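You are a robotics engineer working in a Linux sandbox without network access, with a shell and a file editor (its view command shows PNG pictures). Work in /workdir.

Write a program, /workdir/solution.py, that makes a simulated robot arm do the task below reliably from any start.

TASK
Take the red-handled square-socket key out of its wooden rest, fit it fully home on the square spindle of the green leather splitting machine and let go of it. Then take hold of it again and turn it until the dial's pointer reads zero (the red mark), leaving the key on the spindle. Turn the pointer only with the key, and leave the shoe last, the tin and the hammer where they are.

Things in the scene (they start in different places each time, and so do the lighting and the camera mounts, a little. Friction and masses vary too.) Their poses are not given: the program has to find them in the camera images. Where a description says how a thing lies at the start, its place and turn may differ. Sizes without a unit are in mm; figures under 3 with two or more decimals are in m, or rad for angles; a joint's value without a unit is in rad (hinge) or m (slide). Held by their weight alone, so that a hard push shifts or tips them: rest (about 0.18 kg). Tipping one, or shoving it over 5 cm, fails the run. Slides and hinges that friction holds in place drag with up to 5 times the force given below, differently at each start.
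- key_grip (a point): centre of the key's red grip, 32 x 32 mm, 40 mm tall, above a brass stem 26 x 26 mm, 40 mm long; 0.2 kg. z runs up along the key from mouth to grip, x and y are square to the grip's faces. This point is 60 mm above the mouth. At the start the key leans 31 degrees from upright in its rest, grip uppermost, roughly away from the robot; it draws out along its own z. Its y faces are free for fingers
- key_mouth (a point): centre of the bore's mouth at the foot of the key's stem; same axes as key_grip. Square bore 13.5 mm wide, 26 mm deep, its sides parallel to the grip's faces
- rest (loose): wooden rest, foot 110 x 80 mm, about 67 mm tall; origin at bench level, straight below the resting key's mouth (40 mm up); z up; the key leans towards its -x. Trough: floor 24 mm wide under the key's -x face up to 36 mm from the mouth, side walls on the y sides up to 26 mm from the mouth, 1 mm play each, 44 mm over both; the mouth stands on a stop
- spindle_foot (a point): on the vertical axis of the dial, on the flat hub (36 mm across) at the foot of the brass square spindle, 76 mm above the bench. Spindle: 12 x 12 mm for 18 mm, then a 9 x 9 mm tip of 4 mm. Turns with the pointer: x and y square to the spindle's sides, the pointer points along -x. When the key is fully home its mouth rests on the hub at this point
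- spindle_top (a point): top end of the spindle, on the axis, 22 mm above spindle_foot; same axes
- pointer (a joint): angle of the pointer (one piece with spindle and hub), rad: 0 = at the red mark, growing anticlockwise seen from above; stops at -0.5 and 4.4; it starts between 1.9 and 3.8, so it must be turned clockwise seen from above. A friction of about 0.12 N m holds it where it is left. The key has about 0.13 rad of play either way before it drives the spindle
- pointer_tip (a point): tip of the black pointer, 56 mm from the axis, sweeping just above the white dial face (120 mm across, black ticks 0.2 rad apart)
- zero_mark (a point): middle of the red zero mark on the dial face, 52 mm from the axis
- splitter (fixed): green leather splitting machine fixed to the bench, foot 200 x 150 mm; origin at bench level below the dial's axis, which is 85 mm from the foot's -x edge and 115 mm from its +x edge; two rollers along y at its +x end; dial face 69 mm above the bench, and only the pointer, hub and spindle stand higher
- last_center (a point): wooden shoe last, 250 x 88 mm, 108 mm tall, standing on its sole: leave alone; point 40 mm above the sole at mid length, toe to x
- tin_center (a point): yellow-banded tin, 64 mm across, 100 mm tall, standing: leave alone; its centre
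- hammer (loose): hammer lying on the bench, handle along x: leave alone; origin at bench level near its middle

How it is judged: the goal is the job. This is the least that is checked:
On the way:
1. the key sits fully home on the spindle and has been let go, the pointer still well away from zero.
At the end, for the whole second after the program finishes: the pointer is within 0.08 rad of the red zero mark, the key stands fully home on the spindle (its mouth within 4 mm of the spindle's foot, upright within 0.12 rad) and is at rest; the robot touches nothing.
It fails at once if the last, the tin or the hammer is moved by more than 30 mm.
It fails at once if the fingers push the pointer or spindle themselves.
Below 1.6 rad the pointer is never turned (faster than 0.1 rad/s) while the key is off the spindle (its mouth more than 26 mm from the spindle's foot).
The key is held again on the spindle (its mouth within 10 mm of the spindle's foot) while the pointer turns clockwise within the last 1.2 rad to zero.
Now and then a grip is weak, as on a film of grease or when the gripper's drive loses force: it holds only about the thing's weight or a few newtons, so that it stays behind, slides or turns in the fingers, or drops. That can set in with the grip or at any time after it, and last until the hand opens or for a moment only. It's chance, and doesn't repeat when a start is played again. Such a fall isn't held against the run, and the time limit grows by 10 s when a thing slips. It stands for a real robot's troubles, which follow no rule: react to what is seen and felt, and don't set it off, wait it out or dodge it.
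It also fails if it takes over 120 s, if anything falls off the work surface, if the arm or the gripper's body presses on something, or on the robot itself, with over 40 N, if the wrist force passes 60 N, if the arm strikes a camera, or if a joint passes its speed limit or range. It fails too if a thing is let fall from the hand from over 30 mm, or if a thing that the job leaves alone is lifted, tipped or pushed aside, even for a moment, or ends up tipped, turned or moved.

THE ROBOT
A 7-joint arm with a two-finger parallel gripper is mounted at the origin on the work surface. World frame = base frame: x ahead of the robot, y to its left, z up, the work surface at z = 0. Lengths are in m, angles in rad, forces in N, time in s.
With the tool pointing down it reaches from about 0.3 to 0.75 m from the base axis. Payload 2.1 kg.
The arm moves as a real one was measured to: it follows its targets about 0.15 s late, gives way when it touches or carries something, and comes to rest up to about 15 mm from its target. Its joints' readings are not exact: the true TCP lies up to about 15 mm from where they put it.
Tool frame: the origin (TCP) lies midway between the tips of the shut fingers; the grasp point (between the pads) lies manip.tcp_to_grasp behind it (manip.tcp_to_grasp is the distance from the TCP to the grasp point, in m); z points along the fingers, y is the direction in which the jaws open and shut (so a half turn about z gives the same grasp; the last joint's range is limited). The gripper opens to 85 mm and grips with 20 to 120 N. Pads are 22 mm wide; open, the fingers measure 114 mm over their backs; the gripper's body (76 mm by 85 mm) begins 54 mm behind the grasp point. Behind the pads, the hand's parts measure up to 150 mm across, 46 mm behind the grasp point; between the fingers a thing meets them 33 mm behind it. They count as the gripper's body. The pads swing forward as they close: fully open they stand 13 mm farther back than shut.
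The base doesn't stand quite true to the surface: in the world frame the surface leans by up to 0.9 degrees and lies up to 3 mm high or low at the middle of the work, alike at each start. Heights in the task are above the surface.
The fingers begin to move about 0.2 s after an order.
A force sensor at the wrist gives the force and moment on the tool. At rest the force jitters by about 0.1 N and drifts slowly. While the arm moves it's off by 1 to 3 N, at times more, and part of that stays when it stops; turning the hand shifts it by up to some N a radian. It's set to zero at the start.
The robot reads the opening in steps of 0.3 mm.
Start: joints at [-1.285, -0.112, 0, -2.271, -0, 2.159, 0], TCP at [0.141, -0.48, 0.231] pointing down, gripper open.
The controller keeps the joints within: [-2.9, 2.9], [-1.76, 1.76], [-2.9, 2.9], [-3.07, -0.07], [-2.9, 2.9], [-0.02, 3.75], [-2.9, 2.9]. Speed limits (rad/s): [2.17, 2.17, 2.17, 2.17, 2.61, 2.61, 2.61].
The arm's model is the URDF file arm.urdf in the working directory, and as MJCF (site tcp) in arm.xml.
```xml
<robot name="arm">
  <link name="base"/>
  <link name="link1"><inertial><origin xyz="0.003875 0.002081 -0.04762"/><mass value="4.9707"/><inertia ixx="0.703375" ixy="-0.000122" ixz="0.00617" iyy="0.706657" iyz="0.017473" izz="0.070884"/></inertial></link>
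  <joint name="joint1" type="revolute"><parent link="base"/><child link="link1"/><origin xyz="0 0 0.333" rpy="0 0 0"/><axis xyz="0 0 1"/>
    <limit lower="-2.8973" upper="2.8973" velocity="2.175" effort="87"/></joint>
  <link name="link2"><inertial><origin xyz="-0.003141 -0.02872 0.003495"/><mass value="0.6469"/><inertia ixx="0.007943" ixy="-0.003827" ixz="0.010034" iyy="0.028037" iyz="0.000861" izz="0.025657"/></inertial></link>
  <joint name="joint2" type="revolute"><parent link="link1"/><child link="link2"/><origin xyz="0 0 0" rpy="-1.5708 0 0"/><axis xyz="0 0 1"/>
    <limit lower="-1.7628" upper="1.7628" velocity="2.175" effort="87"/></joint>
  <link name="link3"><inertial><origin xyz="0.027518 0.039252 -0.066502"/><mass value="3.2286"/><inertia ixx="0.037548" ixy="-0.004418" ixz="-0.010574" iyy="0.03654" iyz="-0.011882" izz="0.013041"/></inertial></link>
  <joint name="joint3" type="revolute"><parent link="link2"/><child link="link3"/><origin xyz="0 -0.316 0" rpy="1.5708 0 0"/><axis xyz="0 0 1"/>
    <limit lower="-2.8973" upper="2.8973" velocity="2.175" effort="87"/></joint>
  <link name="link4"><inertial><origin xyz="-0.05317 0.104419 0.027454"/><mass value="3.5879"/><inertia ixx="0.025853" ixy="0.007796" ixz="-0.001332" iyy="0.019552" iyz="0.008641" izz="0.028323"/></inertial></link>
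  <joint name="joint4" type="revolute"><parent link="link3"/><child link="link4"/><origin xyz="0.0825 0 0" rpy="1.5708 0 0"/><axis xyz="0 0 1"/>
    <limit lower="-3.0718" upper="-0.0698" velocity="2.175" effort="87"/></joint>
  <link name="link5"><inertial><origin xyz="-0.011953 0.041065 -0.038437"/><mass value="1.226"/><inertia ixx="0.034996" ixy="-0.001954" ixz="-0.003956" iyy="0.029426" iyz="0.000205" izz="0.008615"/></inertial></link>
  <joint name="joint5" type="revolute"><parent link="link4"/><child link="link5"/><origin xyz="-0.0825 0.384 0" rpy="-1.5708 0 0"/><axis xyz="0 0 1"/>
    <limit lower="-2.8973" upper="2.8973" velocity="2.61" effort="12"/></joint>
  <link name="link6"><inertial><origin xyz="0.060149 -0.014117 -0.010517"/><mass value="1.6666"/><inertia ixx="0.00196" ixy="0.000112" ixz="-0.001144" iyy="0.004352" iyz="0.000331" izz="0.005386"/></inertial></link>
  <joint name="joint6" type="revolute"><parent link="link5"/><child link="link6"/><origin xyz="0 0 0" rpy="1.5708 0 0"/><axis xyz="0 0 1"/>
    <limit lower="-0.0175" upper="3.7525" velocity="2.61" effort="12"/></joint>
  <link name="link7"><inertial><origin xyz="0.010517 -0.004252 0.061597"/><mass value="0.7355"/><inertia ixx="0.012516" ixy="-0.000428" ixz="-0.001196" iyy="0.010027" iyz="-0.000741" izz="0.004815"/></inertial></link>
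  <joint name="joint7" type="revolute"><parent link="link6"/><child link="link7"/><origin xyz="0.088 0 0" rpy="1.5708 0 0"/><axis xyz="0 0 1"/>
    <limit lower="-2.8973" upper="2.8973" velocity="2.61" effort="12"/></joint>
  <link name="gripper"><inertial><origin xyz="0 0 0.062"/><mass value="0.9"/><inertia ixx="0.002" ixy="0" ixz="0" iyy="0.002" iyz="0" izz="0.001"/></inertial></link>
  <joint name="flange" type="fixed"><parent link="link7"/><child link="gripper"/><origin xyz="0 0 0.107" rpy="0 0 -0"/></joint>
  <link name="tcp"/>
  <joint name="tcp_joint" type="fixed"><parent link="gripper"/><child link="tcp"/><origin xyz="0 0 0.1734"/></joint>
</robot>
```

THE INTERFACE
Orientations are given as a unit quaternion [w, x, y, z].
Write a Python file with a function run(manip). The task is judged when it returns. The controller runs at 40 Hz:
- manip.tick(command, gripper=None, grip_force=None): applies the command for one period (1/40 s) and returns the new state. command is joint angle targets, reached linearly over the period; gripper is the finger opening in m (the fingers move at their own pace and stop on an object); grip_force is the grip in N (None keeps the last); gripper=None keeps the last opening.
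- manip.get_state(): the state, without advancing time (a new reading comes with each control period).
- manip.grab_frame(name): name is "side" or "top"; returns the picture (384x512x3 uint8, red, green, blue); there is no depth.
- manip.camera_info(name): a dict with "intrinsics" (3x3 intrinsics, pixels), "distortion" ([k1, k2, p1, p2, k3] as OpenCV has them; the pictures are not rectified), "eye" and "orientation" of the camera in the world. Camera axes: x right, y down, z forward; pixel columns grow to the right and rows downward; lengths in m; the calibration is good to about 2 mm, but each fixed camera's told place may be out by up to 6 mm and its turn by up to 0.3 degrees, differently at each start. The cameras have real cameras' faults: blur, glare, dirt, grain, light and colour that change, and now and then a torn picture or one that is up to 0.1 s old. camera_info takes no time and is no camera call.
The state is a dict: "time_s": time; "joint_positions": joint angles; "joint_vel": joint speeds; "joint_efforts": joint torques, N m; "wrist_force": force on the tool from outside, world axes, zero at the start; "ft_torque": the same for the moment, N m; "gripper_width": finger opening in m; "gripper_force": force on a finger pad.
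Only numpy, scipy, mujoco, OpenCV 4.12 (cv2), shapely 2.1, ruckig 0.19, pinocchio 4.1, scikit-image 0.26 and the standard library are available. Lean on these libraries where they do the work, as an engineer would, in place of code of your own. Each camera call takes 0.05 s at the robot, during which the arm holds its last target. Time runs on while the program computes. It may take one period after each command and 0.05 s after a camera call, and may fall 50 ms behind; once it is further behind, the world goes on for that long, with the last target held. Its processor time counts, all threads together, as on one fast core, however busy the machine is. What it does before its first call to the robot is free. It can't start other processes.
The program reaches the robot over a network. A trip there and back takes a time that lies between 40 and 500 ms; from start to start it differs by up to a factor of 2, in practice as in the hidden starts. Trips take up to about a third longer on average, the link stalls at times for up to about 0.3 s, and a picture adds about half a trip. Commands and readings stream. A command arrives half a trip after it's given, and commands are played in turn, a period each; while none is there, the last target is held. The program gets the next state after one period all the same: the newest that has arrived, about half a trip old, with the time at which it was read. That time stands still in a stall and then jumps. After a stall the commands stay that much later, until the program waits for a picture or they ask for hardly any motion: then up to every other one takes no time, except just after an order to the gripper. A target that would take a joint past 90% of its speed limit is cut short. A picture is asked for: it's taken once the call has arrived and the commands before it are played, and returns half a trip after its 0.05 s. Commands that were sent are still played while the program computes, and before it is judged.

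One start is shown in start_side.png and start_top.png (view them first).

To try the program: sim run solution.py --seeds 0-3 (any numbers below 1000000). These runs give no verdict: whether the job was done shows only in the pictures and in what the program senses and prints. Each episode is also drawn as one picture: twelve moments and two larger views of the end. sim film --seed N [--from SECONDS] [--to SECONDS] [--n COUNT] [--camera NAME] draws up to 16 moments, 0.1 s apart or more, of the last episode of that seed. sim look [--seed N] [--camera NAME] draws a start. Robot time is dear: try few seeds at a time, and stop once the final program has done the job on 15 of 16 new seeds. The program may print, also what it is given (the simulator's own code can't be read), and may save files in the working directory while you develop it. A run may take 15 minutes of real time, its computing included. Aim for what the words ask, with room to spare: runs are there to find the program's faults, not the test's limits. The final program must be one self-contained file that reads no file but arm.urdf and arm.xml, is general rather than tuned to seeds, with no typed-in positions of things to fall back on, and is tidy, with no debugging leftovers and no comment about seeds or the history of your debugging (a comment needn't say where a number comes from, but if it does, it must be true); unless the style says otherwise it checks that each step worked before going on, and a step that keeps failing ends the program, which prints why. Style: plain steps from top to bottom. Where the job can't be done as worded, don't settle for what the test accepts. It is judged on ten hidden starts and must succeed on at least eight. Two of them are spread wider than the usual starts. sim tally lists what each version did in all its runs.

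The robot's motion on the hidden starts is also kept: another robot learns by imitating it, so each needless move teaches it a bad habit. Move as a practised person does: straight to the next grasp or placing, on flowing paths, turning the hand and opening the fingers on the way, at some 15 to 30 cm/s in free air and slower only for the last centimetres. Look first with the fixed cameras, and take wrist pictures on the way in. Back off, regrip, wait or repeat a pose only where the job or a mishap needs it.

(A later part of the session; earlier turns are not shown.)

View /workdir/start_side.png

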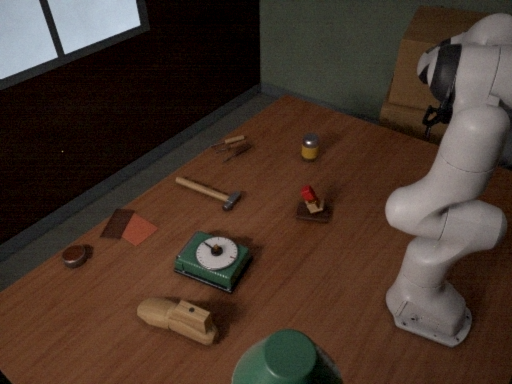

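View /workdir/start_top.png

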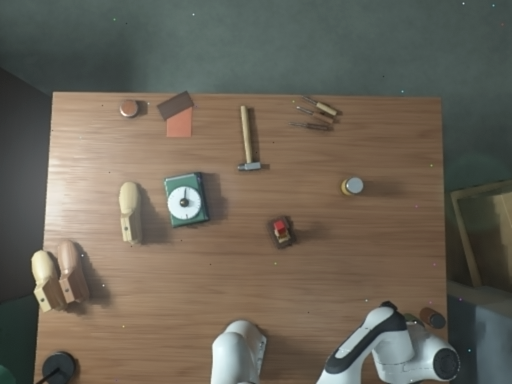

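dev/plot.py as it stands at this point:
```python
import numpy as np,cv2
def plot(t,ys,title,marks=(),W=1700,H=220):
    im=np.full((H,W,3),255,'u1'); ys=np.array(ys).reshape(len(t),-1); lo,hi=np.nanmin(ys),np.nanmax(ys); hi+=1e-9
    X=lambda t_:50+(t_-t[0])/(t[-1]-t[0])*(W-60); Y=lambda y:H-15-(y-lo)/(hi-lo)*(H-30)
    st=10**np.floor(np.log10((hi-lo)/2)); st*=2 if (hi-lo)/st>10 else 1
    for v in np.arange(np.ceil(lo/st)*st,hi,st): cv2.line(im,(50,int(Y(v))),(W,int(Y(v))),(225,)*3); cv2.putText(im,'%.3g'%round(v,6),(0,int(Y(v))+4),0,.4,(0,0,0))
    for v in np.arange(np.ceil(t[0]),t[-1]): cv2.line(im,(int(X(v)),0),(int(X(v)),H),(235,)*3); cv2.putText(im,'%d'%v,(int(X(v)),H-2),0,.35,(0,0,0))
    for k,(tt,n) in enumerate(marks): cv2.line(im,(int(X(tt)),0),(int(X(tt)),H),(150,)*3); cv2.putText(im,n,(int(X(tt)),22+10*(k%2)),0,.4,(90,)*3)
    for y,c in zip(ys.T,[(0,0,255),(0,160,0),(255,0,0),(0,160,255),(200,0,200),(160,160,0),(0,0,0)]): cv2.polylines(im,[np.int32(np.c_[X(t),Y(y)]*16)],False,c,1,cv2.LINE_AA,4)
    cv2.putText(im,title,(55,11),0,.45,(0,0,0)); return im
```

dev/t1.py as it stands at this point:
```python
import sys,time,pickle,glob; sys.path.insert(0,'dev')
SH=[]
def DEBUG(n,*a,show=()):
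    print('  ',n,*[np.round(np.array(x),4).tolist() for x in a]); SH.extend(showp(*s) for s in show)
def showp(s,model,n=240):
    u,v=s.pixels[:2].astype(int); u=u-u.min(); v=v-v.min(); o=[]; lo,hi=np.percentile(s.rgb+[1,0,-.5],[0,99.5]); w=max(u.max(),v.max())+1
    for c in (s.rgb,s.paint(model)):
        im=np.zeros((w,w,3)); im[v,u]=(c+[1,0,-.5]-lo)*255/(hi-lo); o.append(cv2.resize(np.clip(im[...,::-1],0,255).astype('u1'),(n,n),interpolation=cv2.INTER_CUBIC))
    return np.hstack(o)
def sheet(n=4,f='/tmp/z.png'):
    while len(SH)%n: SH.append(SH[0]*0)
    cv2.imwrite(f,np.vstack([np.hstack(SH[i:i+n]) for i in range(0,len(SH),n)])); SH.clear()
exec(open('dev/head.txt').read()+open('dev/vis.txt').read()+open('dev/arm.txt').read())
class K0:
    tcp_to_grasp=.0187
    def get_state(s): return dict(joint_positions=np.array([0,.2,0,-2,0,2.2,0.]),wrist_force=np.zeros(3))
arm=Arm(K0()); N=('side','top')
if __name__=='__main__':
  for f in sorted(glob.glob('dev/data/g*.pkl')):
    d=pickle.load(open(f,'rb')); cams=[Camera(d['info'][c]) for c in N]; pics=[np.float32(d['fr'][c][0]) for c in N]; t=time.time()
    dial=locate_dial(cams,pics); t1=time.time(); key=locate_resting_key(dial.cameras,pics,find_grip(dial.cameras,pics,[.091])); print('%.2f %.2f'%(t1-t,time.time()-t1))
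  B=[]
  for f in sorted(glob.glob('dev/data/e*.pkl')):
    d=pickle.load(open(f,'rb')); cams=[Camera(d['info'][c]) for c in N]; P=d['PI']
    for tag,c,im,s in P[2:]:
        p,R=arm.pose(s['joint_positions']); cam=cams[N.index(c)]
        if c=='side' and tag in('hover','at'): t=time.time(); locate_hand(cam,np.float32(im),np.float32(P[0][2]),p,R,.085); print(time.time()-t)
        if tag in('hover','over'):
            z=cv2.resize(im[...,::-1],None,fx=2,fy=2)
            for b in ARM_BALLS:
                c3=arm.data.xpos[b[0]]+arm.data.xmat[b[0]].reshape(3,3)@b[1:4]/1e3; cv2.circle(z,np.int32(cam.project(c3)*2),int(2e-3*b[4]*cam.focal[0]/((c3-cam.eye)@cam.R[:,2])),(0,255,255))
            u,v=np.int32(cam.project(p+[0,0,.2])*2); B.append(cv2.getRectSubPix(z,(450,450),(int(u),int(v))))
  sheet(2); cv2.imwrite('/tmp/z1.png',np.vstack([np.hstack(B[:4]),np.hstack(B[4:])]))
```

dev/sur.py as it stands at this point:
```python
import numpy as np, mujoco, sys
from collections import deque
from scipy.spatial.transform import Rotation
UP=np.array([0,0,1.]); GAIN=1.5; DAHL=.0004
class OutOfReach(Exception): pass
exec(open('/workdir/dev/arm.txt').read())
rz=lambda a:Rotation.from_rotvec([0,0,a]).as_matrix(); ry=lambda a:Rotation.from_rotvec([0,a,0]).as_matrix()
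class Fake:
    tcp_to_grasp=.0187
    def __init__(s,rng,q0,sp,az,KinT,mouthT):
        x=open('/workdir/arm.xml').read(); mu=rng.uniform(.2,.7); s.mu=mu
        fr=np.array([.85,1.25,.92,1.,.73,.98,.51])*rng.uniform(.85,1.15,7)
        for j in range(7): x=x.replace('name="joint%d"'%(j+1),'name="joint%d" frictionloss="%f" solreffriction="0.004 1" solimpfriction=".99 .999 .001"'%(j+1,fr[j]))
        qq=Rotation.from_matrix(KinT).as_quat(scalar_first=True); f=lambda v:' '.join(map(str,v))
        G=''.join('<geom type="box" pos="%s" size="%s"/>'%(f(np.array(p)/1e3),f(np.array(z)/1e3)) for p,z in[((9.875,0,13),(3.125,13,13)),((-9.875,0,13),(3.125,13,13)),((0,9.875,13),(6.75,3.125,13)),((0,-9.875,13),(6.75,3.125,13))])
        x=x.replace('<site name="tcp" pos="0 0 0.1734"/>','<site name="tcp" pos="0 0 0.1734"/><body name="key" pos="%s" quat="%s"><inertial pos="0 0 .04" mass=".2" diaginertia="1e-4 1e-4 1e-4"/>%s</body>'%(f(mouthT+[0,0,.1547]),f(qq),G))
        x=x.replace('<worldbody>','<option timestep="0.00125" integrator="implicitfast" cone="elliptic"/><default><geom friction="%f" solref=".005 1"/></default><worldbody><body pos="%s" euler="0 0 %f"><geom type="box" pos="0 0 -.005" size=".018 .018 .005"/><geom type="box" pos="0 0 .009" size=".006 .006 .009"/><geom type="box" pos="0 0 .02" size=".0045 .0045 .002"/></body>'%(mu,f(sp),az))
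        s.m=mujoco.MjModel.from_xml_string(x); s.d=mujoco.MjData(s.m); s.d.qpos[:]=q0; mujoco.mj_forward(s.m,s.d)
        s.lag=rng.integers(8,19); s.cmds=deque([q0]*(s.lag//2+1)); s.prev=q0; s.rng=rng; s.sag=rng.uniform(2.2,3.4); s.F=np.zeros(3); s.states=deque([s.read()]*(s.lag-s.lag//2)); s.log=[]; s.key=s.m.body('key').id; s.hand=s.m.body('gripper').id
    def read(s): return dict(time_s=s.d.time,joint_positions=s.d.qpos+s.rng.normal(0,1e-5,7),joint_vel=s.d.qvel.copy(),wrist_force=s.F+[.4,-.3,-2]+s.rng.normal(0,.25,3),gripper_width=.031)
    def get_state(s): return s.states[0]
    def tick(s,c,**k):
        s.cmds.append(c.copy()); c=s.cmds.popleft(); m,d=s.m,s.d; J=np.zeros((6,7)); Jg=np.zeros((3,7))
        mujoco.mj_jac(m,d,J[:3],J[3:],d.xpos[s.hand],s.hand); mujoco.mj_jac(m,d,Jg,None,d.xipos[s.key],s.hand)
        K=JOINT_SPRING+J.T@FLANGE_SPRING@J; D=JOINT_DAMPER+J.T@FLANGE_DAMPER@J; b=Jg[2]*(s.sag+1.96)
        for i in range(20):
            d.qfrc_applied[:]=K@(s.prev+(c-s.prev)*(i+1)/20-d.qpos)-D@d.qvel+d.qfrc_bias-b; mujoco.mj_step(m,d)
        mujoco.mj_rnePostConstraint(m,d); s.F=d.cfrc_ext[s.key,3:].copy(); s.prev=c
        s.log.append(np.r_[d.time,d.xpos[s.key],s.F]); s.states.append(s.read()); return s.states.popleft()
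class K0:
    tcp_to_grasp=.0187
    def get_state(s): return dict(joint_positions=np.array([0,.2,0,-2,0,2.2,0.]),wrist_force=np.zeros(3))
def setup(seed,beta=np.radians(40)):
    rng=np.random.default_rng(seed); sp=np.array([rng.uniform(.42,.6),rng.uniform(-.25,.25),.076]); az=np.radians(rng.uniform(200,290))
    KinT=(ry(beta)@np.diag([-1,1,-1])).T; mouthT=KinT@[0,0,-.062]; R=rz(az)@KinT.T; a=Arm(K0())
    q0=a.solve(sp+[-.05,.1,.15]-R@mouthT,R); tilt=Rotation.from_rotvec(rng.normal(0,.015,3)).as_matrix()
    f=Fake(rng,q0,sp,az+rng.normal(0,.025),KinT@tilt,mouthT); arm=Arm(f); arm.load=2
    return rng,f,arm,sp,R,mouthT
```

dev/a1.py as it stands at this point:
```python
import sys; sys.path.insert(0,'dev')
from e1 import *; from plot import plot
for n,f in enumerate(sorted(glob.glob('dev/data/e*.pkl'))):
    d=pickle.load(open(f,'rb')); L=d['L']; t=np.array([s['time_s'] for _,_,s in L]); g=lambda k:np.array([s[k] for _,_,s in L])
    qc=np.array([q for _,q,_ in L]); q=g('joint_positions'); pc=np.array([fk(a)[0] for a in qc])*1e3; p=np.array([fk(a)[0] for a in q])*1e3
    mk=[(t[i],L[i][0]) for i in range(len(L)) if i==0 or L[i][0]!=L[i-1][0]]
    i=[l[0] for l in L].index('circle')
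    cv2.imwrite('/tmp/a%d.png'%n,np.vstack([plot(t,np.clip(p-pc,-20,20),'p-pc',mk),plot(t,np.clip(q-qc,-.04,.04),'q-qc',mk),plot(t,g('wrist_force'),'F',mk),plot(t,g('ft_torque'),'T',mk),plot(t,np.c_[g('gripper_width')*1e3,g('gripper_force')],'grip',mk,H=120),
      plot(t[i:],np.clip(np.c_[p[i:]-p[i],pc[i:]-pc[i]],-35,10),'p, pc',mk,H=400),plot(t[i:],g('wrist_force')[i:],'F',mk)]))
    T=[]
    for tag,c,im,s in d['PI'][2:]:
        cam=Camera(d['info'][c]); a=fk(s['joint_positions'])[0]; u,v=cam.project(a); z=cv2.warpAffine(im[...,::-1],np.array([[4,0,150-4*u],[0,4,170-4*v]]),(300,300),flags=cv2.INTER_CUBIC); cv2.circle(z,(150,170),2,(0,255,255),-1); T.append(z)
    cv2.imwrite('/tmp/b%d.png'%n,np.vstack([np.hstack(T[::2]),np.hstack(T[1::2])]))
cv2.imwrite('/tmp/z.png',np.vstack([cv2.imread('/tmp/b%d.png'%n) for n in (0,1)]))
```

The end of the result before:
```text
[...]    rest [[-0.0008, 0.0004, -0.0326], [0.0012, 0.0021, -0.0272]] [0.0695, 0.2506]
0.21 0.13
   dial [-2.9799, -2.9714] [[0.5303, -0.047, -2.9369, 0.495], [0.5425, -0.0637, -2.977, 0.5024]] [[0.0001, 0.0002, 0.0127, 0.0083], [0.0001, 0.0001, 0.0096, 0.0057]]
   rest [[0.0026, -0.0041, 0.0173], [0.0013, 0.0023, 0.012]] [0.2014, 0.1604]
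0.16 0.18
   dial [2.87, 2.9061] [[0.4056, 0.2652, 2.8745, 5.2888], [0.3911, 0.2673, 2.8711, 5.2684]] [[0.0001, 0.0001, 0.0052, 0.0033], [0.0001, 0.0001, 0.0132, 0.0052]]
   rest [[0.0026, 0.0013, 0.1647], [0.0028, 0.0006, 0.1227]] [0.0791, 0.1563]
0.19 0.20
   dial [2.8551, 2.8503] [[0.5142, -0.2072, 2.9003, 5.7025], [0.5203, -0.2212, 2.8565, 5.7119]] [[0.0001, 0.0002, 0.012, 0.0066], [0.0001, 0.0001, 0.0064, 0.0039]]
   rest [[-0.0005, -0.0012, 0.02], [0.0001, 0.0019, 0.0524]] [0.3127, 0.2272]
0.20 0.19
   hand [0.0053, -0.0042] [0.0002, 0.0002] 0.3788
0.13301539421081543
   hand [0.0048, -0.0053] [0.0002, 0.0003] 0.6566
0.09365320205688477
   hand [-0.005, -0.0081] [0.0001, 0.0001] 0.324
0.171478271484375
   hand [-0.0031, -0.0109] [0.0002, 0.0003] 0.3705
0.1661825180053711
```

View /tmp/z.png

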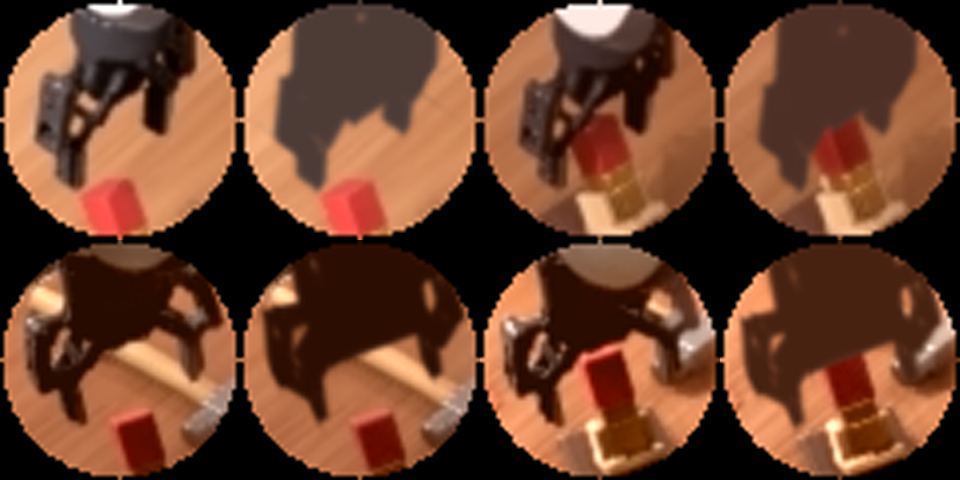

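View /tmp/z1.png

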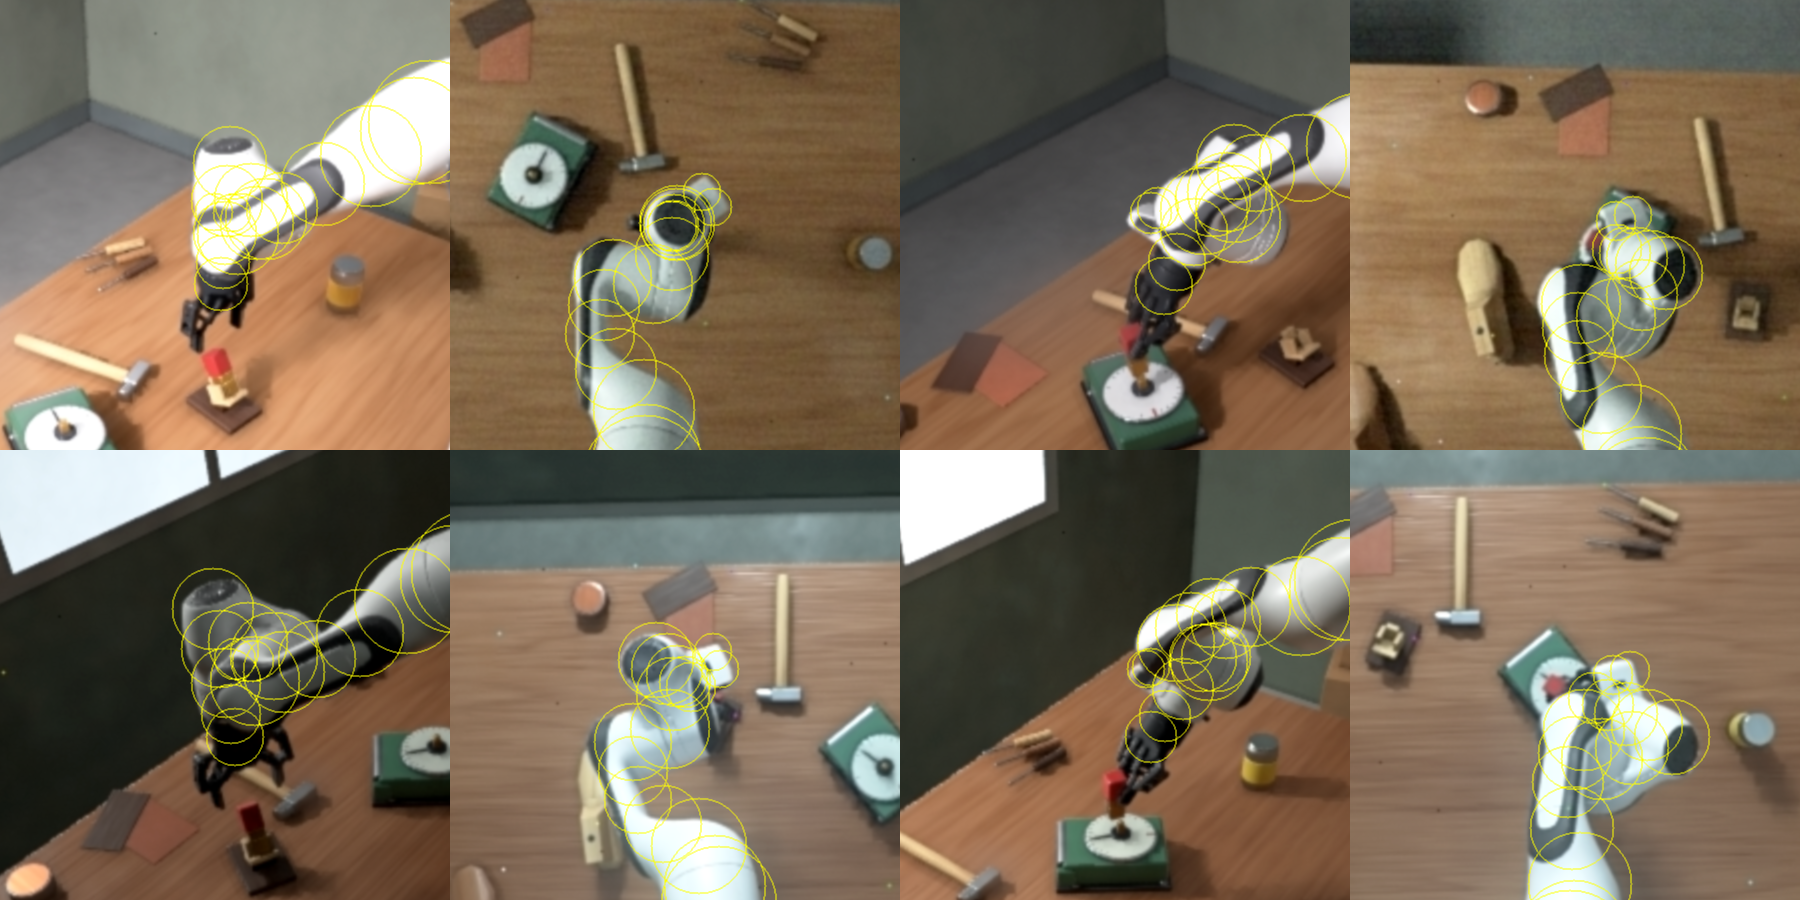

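```bash
cd /workdir; python - <<'E'
s=open('dev/vis.txt').read()
s=s.replace(", stripe(0, 0.1, 66)][:2]","]")
s=s.replace("""    if np.ptp(zeros) > 0.1 or np.ptp(found[:, 3]) > 0.12:""","""    zeros = np.sort(np.r_[zeros, found[:, 2]])[1:3]
    if np.ptp(zeros) > 0.06 or np.ptp(found[:, 3]) > 0.12:""")
s=s.replace("return Dial(foot, np.mean(zeros), np.average(found[:, 3], weights=1 / (errors[:, 3] ** 2 + 1e-4)),\n                cameras, pictures)","pointer = np.average(found[:, 3], weights=1 / (errors[:, 3] ** 2 + 1e-4))\n    return Dial(foot, zeros.mean(), pointer, cameras, pictures)")
s=s.replace("""[7, 55, 35, 80, 30], [8, 0, 0, 20, 42],
    [8, 0, 0, 62, 42]])""","""[7, 55, 35, 80, 30], [8, 0, 0, 20, 42]])""")
a=s.index("def finger_models"); b=s.index("# ---------------------------------------------------------------- fitting")
s=s[:a]+'''def hand_model(p, R, width, eye):
    """The far finger, and the body with the near finger, of a hand whose grasp point is at (p, R)."""
    y = 500 * width
    swing = np.arcsin((y - 4.9) / 57.1)
    z = 57.1 * np.cos(swing) - 56.9
    crank = 0.59 - swing
    knuckle = (30.6 + 31.8 * np.cos(crank), -89 + 31.8 * np.sin(crank))
    finger = [link((y + HP[0], z - 19), (y + HP[0], z + HP[1]), HP[2], 22),
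              link((y + 24, z - 32), (y + 7, z - 8), HP[3], HP[4]),
              link((12.7, -82.5), (y + 8, z - 26), HP[5], HP[6]),
              link(knuckle, (y + HP[7], z - 30), HP[8], HP[9])]
    sides = [R @ rot_z(np.pi), R] if (eye - p) @ R[:, 1] > 0 else [R, R @ rot_z(np.pi)]
    body = box((-HP[10], HP[10]), (-HP[11], HP[11]), (-150, HP[12]))
    return place(finger, p, sides[0]), place(finger + [body], p, sides[1])


HP = np.array([4, 18.7, 8, 13, 20, 7, 32, 25, 11, 24, 27, 36, -66])


'''+s[b:]
s=s[:s.index("def locate_hand")]+'''@dataclass
class Hand:
    """The hand as the joint readings have it when a picture is taken."""
    p: np.ndarray
    R: np.ndarray
    width: float
    balls: np.ndarray


def across_ray(camera, point):
    return np.linalg.svd((point - camera.eye)[None])[2][1:]


def locate_hand(camera, picture, earlier, hand, expected):
    """Where one camera sees the grasp point of the open hand; nothing is learnt along its ray."""
    across = across_ray(camera, expected)
    patch = Patch(camera, picture, expected - 0.02 * hand.R[:, 2], 0.09, earlier, hand.balls)

    def model(x, eye):
        return [sum(hand_model(expected + x @ across, hand.R, hand.width, eye), [])]

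    offsets = np.mgrid[-2:3, -2:3].reshape(2, -1).T * 0.009
    guess = min(offsets, key=lambda x: patch.misfit(model(x, camera.eye)))
    x, error = fit([patch], model, guess, [0.01] * 2)
    DEBUG('hand', x, patch.misfit(model(x, camera.eye)), patch.misfit([]), show=[(patch, model(x, camera.eye))])
    if patch.misfit(model(x, camera.eye)) > 0.7 * patch.misfit([]):
        raise Mishap("the hand is not to be seen")
    return expected + x @ across


def locate_held_key(cameras, pictures, earlier, hand, grip, K, reach):
    """The grip's centre, the key's rotation and the hand's grasp point, given what is expected.

    The pads leave the key free only to slide and to swing about the jaws' axis.
    """
    def pose(x):
        turn = K @ rot_y(x[3])
        return grip + x[:3], turn, grip + x[:3] + K @ (reach + [x[4], 0, x[5]])

    def model(x, eye):
        centre, turn, grasp = pose(x)
        far, near = hand_model(grasp, hand.R, hand.width, eye)
        return [far] + key_model(centre - GRIP_FROM_MOUTH * turn[:, 2], turn, eye) + [near]

    def best(patch, guesses):
        return min(guesses, key=lambda x: patch.misfit(model(x, patch.camera.eye)))

    balls = hand.balls + np.r_[grip - hand.p, 0.003]
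    side = Patch(cameras[0], pictures[0], grip - 0.015 * K[:, 2], 0.066, earlier[0], balls)
    offsets = np.mgrid[-2:3, -2:3].reshape(2, -1).T * 0.007 @ across_ray(side.camera, grip)
    x = best(side, np.pad(offsets, ((0, 0), (0, 3))))
    x = best(side, x + np.outer(np.arange(-0.6, 0.61, 0.2), np.eye(6)[3]))
    patches = [side]
    x = fit(patches, model, x, [0.006, 0.006, 0.006, 0.1, 0.005, 0.005], rounds=4)[0]
    ray = np.r_[unit(grip - side.camera.eye), 0, 0, 0]
    x -= ray * x[2] / ray[2]
    if len(pictures) > 1:
        patches.append(Patch(cameras[1], pictures[1], grip + x[:3] + 0.015 * K[:, 2], 0.042, earlier[1], balls))
        x = best(patches[1], x + np.outer(np.arange(-0.012, 0.013, 0.003), ray))
    swung = abs(x[3]) > 0.1
    x[3] *= swung
    x, error = fit(patches, model, x, [0.004, 0.004, 0.004, 0.1 if swung else 0.021, 0.004, 0.004], rounds=6)
    DEBUG('held', x, error, [p.misfit(model(x, p.camera.eye)) for p in patches], [p.size for p in patches], show=[(p, model(x, p.camera.eye)) for p in patches])
    return pose(x)


def read_pointer(dial, picture, hand, expected):
    """The pointer's heading from the side camera, with the key on the spindle under the hand."""
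    camera = dial.cameras[0]
    evidence = pointer_evidence(camera, picture, dial.foot[:2])
    offsets = wrap(HEADINGS - expected)
    guess = expected + offsets[np.argmax(evidence * np.where(abs(offsets) < 0.3, 1, 0.4))]
    patch = Patch(camera, picture, dial.foot - 0.007 * UP, 0.069, None, hand.balls)
    K = rot_z(np.arctan2(hand.R[1, 0], hand.R[0, 0]))
    far, near = hand_model(hand.p, hand.R, hand.width, camera.eye)

    def model(x, eye):
        mouth = np.r_[x[:2], HUB_HEIGHT + x[3]]
        return dial_model(x[:2], dial.zero, x[2])[:-2] + [far] + key_model(mouth, K, eye) + [near]

    x, error = fit([patch], model, np.r_[dial.foot[:2], guess, 0], [0.0005, 0.0005, 0.1, 0.005])
    DEBUG('pointer', x[:2] - dial.foot[:2], x[2] - dial.zero, x[3], 'exp', expected - dial.zero, guess - dial.zero, error, evidence.max(), show=[(patch, model(x, camera.eye))])
    return x[2], error[2], x[3]


'''
open('dev/vis.txt','w').write(s)
s=open('dev/arm.txt').read()
s=s.replace("GAIN *","1.5 *").replace("/ DAHL","/ 4e-4")
s=s.replace('''    def force(self''','''    def balls(self, q):
        """Centres and radii of the balls that cover the arm."""
        self.pose(q)
        links, local = ARM_BALLS[:, 0], ARM_BALLS[:, 1:] / 1000
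        centres = self.data.xpos[links] + np.einsum("nij,nj->ni", self.data.xmat[links].reshape(-1, 3, 3), local[:, :3])
        return np.c_[centres, local[:, 3]]

    def look(self, *names):
        """Pictures from the named cameras, and where the hand is in them."""
        pictures = [np.float32(self.manip.grab_frame(name)) for name in names]
        self.state = self.manip.get_state()
        self.sent.extend([self.q] * 10 * len(names))
        return pictures, Hand(*self.measured(), min(self.width(), 0.085), self.balls(self.state["joint_positions"]))

    def width(self):
        return self.state["gripper_width"]

    def force(self''')
open('dev/arm.txt','w').write(s)
E
cat > dev/task.txt <<'E'


# ---------------------------------------------------------------- the steps

FAST, NEAR, SLOW = 0.28, 0.10, 0.016        # hand speeds, m/s
GRASP_FROM_MOUTH = 0.062
GRIP_FORCE = 80
OPEN = 0.085
HOVER = 0.022                               # of the key's mouth over the spindle, for the look
TOLERANCE = 0.035                           # of the pointer, rad


@dataclass
class Hold:
    """How the key sits in the hand, in the tool frame."""
    mouth: np.ndarray
    K: np.ndarray
    shift: np.ndarray       # what the cameras see of a point minus what the joint readings make of it

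    def hand_pose(self, mouth, K):
        R = K @ self.K.T
        return mouth - R @ self.mouth, R

    def key_pose(self, p, R):
        return p + R @ self.mouth, R @ self.K


def attempt(step, times=3):
    """Repeat a step that fails, a few times."""
    for _ in range(times - 1):
        try:
            return step()
        except Mishap as why:
            print(f"again, because {why}")
    return step()


def holds_key(arm):
    return 0.024 < arm.width() < 0.036


def grip(arm):
    arm.fingers = dict(gripper=0.0, grip_force=GRIP_FORCE)
    widths = []
    while len(widths) < 80 and not (len(widths) > 4 and widths[-1] < 0.05 and np.ptp(widths[-4:]) < 5e-4
                                    and np.ptp(times[-4:]) > 0.05):
        arm.step(arm.q, push=np.zeros(3))
        widths.append(arm.width())
        times = (times if len(widths) > 1 else []) + [arm.state["time_s"]]
    if not holds_key(arm):
        raise Mishap(f"the fingers closed to {1000 * arm.width():.0f} mm, not on the key's grip")


def release(arm):
    arm.fingers = dict(gripper=OPEN)
    start = arm.width()
    for _ in range(80):
        arm.step(arm.q, push=np.zeros(3))
        if arm.width() > min(start + 0.008, 0.08):
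            arm.load = 0.0
            return
    raise Mishap("the fingers do not open")


def survey(arm):
    cameras = [Camera(arm.manip.camera_info(name)) for name in ("side", "top")]
    pictures, _ = arm.look("side", "top")
    dial = locate_dial(cameras, pictures)
    rough = find_grip(dial.cameras, pictures, [0.04 + GRIP_FROM_MOUTH * np.cos(REST_LEAN)])
    return dial, locate_resting_key(dial.cameras, pictures, rough)


def posture(arm, p, R, elbow=0.0):
    """Joint angles for a pose, found afresh from an elbow-up posture."""
    bearing = np.arctan2(p[1], p[0])
    wrist = np.clip(wrap(bearing - np.arctan2(-R[0, 1], R[1, 1]) + np.pi), -2.7, 2.7)
    return arm.solve(p, R, [bearing - elbow, 0.3, elbow, -2.0, 0.0, 2.3, wrist])


def plan_grasp(arm, key):
    """The hand comes at the key aslant, so that both cameras will see the key on the spindle."""
    K = rot_z(key.yaw) @ rot_y(-key.lean)
    p = key.grip + (GRASP_FROM_MOUTH - GRIP_FROM_MOUTH) * K[:, 2]
    for slant in np.radians([40, 50, 60]):
        R = K @ rot_y(slant) @ rot_y(np.pi)
        try:
            return K, p, R, posture(arm, p, R)
        except OutOfReach:
            continue
    raise OutOfReach("the key is out of reach")


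def pick_key(arm, key):
    K, p, R, q = plan_grasp(arm, key)
    above = p - 0.055 * R[:, 2]
    arm.move((arm.solve(above + 0.03 * UP, R, q), FAST), (arm.solve(above, R, q), FAST))

    def measure_shift():
        (picture,), hand = arm.look("side")
        return locate_hand(key.cameras[0], picture, key.pictures[0], hand, hand.p) - hand.p

    shift = attempt(measure_shift)
    free = arm.force()
    if arm.move((arm.solve(p - shift - 0.035 * R[:, 2], R), NEAR), (arm.solve(p - shift, R), 0.08), blend=0.35,
                stop=lambda: np.linalg.norm(arm.force() - free) > 8):
        raise Mishap("the fingers met something on the way to the key")
    grip(arm)
    arm.load = KEY_WEIGHT
    at, turn = arm.measured()
    mouth = key.grip - GRIP_FROM_MOUTH * K[:, 2] - shift
    return Hold(R.T @ (mouth - at) * [1, 0, 1], R.T @ K, shift)


def line_of_sight(balls, point, eye):
    """How far the arm stays from a camera's ray to a point."""
    return (np.linalg.norm(np.cross(balls[:, :3] - point, unit(eye - point)), axis=1) - balls[:, 3]).min()


def plan_fit(arm, hold, dial, mouth):
    """Of the four ways the key fits, the one that is quick to reach and leaves the cameras a view."""
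    options = []
    for quarter in range(4):
        for elbow in (-0.4, 0.0, 0.4):
            K = rot_z(dial.pointer + quarter * QUARTER)
            try:
                q = posture(arm, *hold.hand_pose(mouth, K), elbow)
            except OutOfReach:
                continue
            balls = arm.balls(q)
            side = line_of_sight(balls, mouth + 0.04 * UP, dial.cameras[0].eye)
            top = line_of_sight(balls, mouth + 0.08 * UP, dial.cameras[1].eye)
            cramped = np.maximum(0.3 - np.minimum(q - Q_LOW, Q_HIGH - q), 0).sum()
            cost = (100 * max(0.06 - side, 0) + 60 * max(0.03 - top, 0) + 8 * cramped + 0.6 * abs(elbow)
                    + 0.4 * np.linalg.norm(q - arm.q) + 0.2 * max(q[6] + 0.5, 0))
            options.append((cost, K, q, side, top))
    if not options:
        raise OutOfReach("the spindle is out of reach")
    DEBUG('plan', *min(options, key=lambda option: option[0])[2:])
    return min(options, key=lambda option: option[0])[1:3]


def carry_key(arm, hold, dial):
    """Draw the key out and bring it upright over the spindle. Returns its rotation there."""
    hover = dial.foot + (SPINDLE_LENGTH + HOVER) * UP - hold.shift
    K, q = plan_fit(arm, hold, dial, hover)
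    p, R = arm.pose(arm.q)
    out = p + 0.04 * unit(hold.key_pose(p, R)[1][:, 2] + 0.5 * UP)
    clear = np.r_[out[:2], max(out[2], 0.185)]
    if arm.move((arm.solve(out, R), NEAR), (arm.solve(clear, R), 0.2),
                (arm.solve(*hold.hand_pose(hover + 0.025 * UP, K), q), FAST), (q, 0.15),
                stop=lambda: not holds_key(arm)):
        raise Mishap("the key slipped out of the fingers")
    return K


def aim(arm, hold, dial):
    """Measure the key in the hand against the spindle."""
    pictures, hand = arm.look("side", "top")
    mouth, K = hold.key_pose(hand.p + hold.shift, hand.R)
    grip = mouth + GRIP_FROM_MOUTH * K[:, 2]
    reach = K.T @ (hand.p + hold.shift - grip)
    grip, K, grasp = locate_held_key(dial.cameras, pictures, dial.pictures, hand, grip, K, reach)
    return Hold(hand.R.T @ (grip - GRIP_FROM_MOUTH * K[:, 2] - grasp), hand.R.T @ K, grasp - hand.p)


def push_home(arm, hold, dial, K):
    """Lower the key on to the spindle, stir it gently if it catches, and press it home."""
    def joints(mouth):
        return arm.solve(*hold.hand_pose(mouth, K))

    def mouth(q=None):
        return hold.key_pose(*(arm.measured() if q is None else arm.pose(q)))[0]

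    foot = dial.foot - hold.shift
    top = foot + SPINDLE_LENGTH * UP
    free = arm.force(8)
    arm.move((joints(top + 0.012 * UP), 0.04), (joints(top - 0.008 * UP), SLOW), (joints(foot - 0.012 * UP), 0.025),
             blend=0.3, stop=lambda: (arm.force(2) - free)[2] > 2.0 and arm.speed.any())
    DEBUG('touch', mouth() - top, arm.force(2) - free)

    # A spiral that swells and shrinks; the bore's walls steer its centre towards the spindle's axis.
    centre, lap, t = np.r_[top[:2], mouth(arm.q)[2]], deque(maxlen=27), 0.0
    while mouth()[2] > top[2] - 0.011:
        if t > 7.5 or not holds_key(arm):
            raise Mishap("the key does not go on the spindle")
        t += DT
        lap.append(mouth()[:2])
        centre[2] += 0.15 * (mouth()[2] - centre[2])
        if len(lap) == lap.maxlen:
            centre[:2] += DT * ((np.max(lap, 0) + np.min(lap, 0)) / 2 - centre[:2])
        radius = (0.0036 + 0.0003 * t) * (1 - abs(1 - 2 * (t / 3.1 % 1)))
        out, along, _ = rot_z(2 * np.pi * t / (lap.maxlen * DT)).T
        arm.step(joints(centre + radius * out), push=min(t / 0.3, 1) * along - 3.5 * UP)
    DEBUG('in', t, mouth() - top)

    centre, heights = mouth(arm.q), deque(maxlen=8)
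    for _ in range(160):
        heights.append(mouth()[2])
        centre += [0.1, 0.1, 0.2] * (mouth() - centre)
        arm.step(joints(centre), push=-min(3.5 + 0.3 * _, 9) * UP)
        if _ > 7 and np.ptp(heights) < 2e-4 and (arm.force() - free)[2] > 5:
            break
    DEBUG('home', _, mouth() - foot, arm.force() - free)
    if mouth()[2] > foot[2] + 0.006:
        raise Mishap("the key jams on the spindle")


def check_home(arm, hold, dial):
    pictures, hand = arm.look("side")
    K = hold.key_pose(hand.p, hand.R)[1]
    grip = dial.foot + GRIP_FROM_MOUTH * K[:, 2]
    reach = -hold.K.T @ hold.mouth - GRIP_FROM_MOUTH * UP
    seen, K, _ = locate_held_key(dial.cameras, pictures, dial.pictures, hand, grip, K, reach)
    if np.linalg.norm(seen - GRIP_FROM_MOUTH * K[:, 2] - dial.foot) > 0.006:
        raise Mishap("the key is not seen to be home")


def take_hold_upright(arm, foot, key_heading, turn):
    """Swing the open hand upright about the grip, with room in the wrist for the turn, and close it."""
    p = foot + GRASP_FROM_MOUTH * UP
    start_p, start_R = arm.pose(arm.q)
    options = []
    for quarter in range(4):
        R = rot_z(key_heading + quarter * QUARTER) @ rot_y(np.pi)
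        try:
            q = posture(arm, p, R, arm.q[2])
        except OutOfReach:
            continue
        short = max(abs(q[6] + turn) - 2.7, 0)
        options.append((20 * short + abs(q[6] - arm.q[6]), R, q))
    if not options:
        raise OutOfReach("the key is out of reach from above")
    _, R, q = min(options, key=lambda option: option[0])
    legs = [(arm.solve(start_p + u * (p - start_p), arm.pose(arm.q + u * (q - arm.q))[1], arm.q + u * (q - arm.q)), 0.1)
            for u in np.linspace(0, 1, 7)[1:]]
    arm.move(*legs, pace=0.7)
    grip(arm)


def hand_heading(R):
    return np.arctan2(R[1, 0], R[0, 0])


def turn_key(arm, dial, pointer):
    """Turn the held key so as to bring the pointer from its heading to the red mark."""
    sense = np.sign(dial.zero - pointer)
    ahead = wrap(hand_heading(arm.pose(arm.q)[1]) - pointer, QUARTER)
    turn = dial.zero - pointer + sense * KEY_PLAY - ahead
    q = arm.q.copy()
    q[6] = np.clip(q[6] - turn, -2.8, 2.8)
    free = arm.force()
    stopped = arm.move((q, 1.0), push=-2 * UP, pace=0.8,
                       stop=lambda: not holds_key(arm) or np.linalg.norm(arm.force() - free) > 30)
    DEBUG('turn', stopped, turn)


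def run(manip):
    arm = Arm(manip)
    try:
        dial, key = attempt(lambda: survey(arm))
        hold = pick_key(arm, key)
        K = carry_key(arm, hold, dial)
        hold = aim(arm, hold, dial)
        push_home(arm, hold, dial, K)
        check_home(arm, hold, dial)
        foot, K = hold.key_pose(*arm.measured())
        release(arm)
        take_hold_upright(arm, foot, hand_heading(K), dial.pointer - dial.zero + KEY_PLAY)
        turn_key(arm, dial, dial.pointer)
        (picture,), hand = arm.look("side")
        hand.p = dial.foot + GRASP_FROM_MOUTH * UP
        read_pointer(dial, picture, hand, dial.zero)
        release(arm)
        p, R = arm.pose(arm.q)
        arm.move((arm.solve(p + 0.08 * UP, R), 0.2))
    except Mishap as why:
        print(f"Giving up: {why}")
E
python - <<'E'
s=open('/workdir/dev/arm.txt').read()
s=s.replace("blend=0.5, stop=None, push=None):","blend=0.5, pace=1.0, stop=None, push=None):").replace("/ JOINT_SPEED).max(), DT","/ JOINT_SPEED).max() / pace, DT")
open('/workdir/dev/arm.txt','w').write(s)
E
cat > dev/wrap.txt <<'E'


import pickle, time, traceback, sys
_LOG=dict(L=[],PI=[],SH=[],msg=[]); _M=[None]
def DEBUG(n,*a,show=()):
    f=lambda x:x if isinstance(x,str) else np.round(np.array(x,float),4).tolist()
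    print('%.1f'%_M[0].get_state()['time_s'],n,*[f(x) for x in a]); _LOG['SH']+=[(s.pixels,s.rgb,s.paint(m)) for s,m in show]
class _Proxy:
    def __init__(s,m): s.m=m; s.tcp_to_grasp=m.tcp_to_grasp; s.camera_info=m.camera_info; s.get_state=m.get_state; s.over=None
    def tick(s,q,**k):
        f=sys._getframe(1); ref=f.f_locals['q']
        while f.f_code.co_name in('step','move','hold'): f=f.f_back
        k=_inject(s,f.f_code.co_name,k); st=s.m.tick(q,**k); _LOG['L'].append((f.f_code.co_name,q.copy(),st,np.array(ref))); return st
    def grab_frame(s,c):
        im=s.m.grab_frame(c); _LOG['PI'].append((sys._getframe(2).f_code.co_name,c,im,s.m.get_state())); return im
def _inject(s,tag,k): return k
_run=run
def _rec(name):
    f=globals()[name]
    def g(*a):
        _LOG.setdefault('calls',[]).append((name,_plain(a))); return f(*a)
    globals()[name]=g
def _plain(a):
    if isinstance(a,(Camera,Hand,Dial,Key)): return {'_c':type(a).__name__,**{k:_plain(v) for k,v in vars(a).items()}}
    if isinstance(a,(list,tuple)): return [_plain(v) for v in a]
    if isinstance(a,np.ndarray): return np.uint8(a) if a.ndim==3 else a.copy()
    return a
for _n in [n for n in list(globals()) if n.startswith('locate_') or n=='read_pointer']: _rec(_n)
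def run(m):
    _M[0]=m; P=_Proxy(m); _LOG['info']={c:m.camera_info(c) for c in('side','top')}; name='r%d'%(time.time_ns()//1000%10**10); print(name)
    try: _run(P)
    except Exception: traceback.print_exc(file=sys.stdout)
    print('end %.1f'%m.get_state()['time_s']); pickle.dump(_LOG,open('dev/data/%s.pkl'%name,'wb'))
E
cat > dev/build.sh <<'E'
cd /workdir/dev; cat head.txt vis.txt arm.txt task.txt > full.py; cat full.py wrap.txt > t.py
E
cat > dev/view.py <<'E'
import sys; sys.path.insert(0,'dev')
from t1 import *; from plot import plot
def tile(px,rgb,pt,n=200):
    u,v=px[:2].astype(int); u=u-u.min(); v=v-v.min(); o=[]; lo,hi=np.percentile(rgb+[1,0,-.5],[0,99.5]); w=max(u.max(),v.max())+1
    for c in (rgb,pt):
        im=np.zeros((w,w,3)); im[v,u]=(c+[1,0,-.5]-lo)*255/(hi-lo); o.append(cv2.resize(np.clip(im[...,::-1],0,255).astype('u1'),(n,n),interpolation=cv2.INTER_CUBIC))
    return np.hstack(o)
if __name__=='__main__':
  names=sys.argv[1:]
  if names[0].isdigit(): names=[f[9:-4] for f in sorted(glob.glob('dev/data/r*.pkl'),key=__import__('os').path.getmtime)[-int(names[0]):]]; print(names)
  for n,name in enumerate(names):
    d=pickle.load(open('dev/data/%s.pkl'%name,'rb')); L=d['L']; SH.extend(tile(*s) for s in d['SH'])
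    while len(SH)%5: SH.append(SH[0]*0)
    t=np.array([l[2]['time_s'] for l in L]); g=lambda k:np.array([l[2][k] for l in L]); q=g('joint_positions'); ref=np.array([l[3] for l in L])
    p=np.array([arm.pose(a)[0] for a in q])*1e3; pr=np.array([arm.pose(a)[0] for a in ref])*1e3
    mk=[(t[i],L[i][0]) for i in range(len(L)) if i==0 or L[i][0]!=L[i-1][0]]; tags=[l[0] for l in L]; i=tags.index('push_home') if 'push_home' in tags else 0; j=len(tags)-tags[::-1].index('push_home')-1 if i else -1
    sp=np.linalg.norm(p[4:]-p[:-4],axis=1)/np.maximum(t[4:]-t[:-4],.05)
    cv2.imwrite('/tmp/a%d.png'%n,np.vstack([plot(t,np.c_[p[:,2],np.r_[0,0,sp,0,0]],'z, speed',mk),plot(t,q,'q',mk),plot(t,g('wrist_force'),'F',mk),plot(t,g('ft_torque'),'T',mk),plot(t,np.c_[g('gripper_width')*1e3,g('gripper_force')],'grip',mk,H=120),
      plot(t[i:],np.clip(np.c_[p[i:]-p[j],pr[i:]-p[j]],-10,30),'p, ref',mk,H=400)]))
  sheet(5)
E
sed -i "s/    print('  ',n,\*\[np.round(np.array(x),4).tolist() for x in a\])/    print('  ',n,*[x if isinstance(x,str) else np.round(np.array(x,float),4).tolist() for x in a])/" dev/t1.py
sh dev/build.sh; sim run dev/t.py --seeds 1-2; python dev/view.py 2
```

```text
seed 1: ran (29.84 s, 0.81 s of it while the program computed)
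  peaks (forces smoothed over 0.04 s; joint_speed as a share of its limit): {'wrist_N': 6.36, 'joint_speed': 0.51}
  printed:
    r8407310089
    0.8 dial [-2.4009, -2.4693] [[0.5416, -0.1177, -2.4652, 0.9647], [0.5379, -0.1098, -2.4769, 0.926]] [[0.0002, 0.0002, 0.0127, 0.0074], [0.0001, 0.0001, 0.0052, 0.0044]]
    0.9 rest [[0.0012, 0.0018, 0.0875], [0.0021, 0.0002, 0.0716]] [0.304, 0.1978]
    5.5 hand [-0.0055, -0.0084] 0.1978 0.7302
    7.4 plan [0.0305, 0.4373, 0.0, -1.7449, -0.5375, 1.6887, 2.4311] 0.0667 0.0448
    10.9 held [-0.0065, 0.005, 0.0039, 0.0199, 0.011, 0.0013] [0.0002, 0.0002, 0.0002, 0.0046, 0.0003, 0.0003] [0.0669, 0.1271] [1257.0, 441.0]
    12.7 touch [-0.0, -0.0003, -0.0023] [-0.1409, 2.3424, 2.2028]
    15.7 in 3.025 [0.0029, -0.0027, -0.011]
    16.9 home 48.0 [0.003, -0.0031, -0.002] [-0.0851, 2.7908, 5.0843]
    17.5 held [0.0014, -0.0021, -0.0011, -0.0017, 0.0034, 0.0043] [0.0013, 0.002, 0.002, 0.0066, 0.0005, 0.0006] [0.0942] [1257.0]
    26.3 turn 0.0 -3.5412
    26.7 pointer [-0.0003, 0.0001] 0.0977 0.0045 exp 0.0 0.1241 [0.0002, 0.0002, 0.0078, 0.0012] 0.1749
    end 28.2
seed 2: ran (16.95 s, 0.71 s of it while the program computed)
  peaks (forces smoothed over 0.04 s; joint_speed as a share of its limit): {'wrist_N': 8.37, 'joint_speed': 0.6}
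  printed:
    r8407307621
    0.7 dial [2.6854, 2.7013] [[0.6001, 0.1962, 2.6842, 5.8394], [0.5993, 0.1939, 2.6878, 5.8066]] [[0.0001, 0.0001, 0.0069, 0.0041], [0.0001, 0.0001, 0.0075, 0.0047]]
    0.8 rest [[0.0009, 0.0009, 0.042], [0.0004, -0.0009, -0.0259]] [0.1227, 0.2525]
    3.9 hand [0.0021, -0.0044] 0.2805 1.0226
    5.7 plan [-0.1763, 0.2205, 0.4, -2.1913, 1.0442, 2.6145, -1.7864] 0.0936 0.023
    9.1 held [0.0015, 0.0012, 0.0013, -0.0079, 0.0054, 0.0001] [0.0003, 0.0003, 0.0005, 0.0056, 0.0003, 0.0004] [0.0906, 0.1996] [1517.0, 344.0]
    11.1 touch [0.0011, 0.0009, -0.0011] [-0.4532, -1.5844, 2.1216]
    13.5 in 2.4 [0.0025, -0.0021, -0.0112]
    14.9 home 58.0 [0.001, -0.0031, -0.0011] [-0.7617, -1.8042, 5.2653]
    15.5 held [-0.0065, -0.0003, 0.0016, -0.5594, -0.0042, 0.0033] [0.0018, 0.0017, 0.0025, 0.0113, 0.0005, 0.0006] [0.0776] [1517.0]
    Giving up: the key is not seen to be home
    end 15.5
seed 1 drawn, picture: /workdir/pics/film_16_1.png
seed 2 drawn, picture: /workdir/pics/film_16_2.png
2 run
['r8407307621', 'r8407310089']
```

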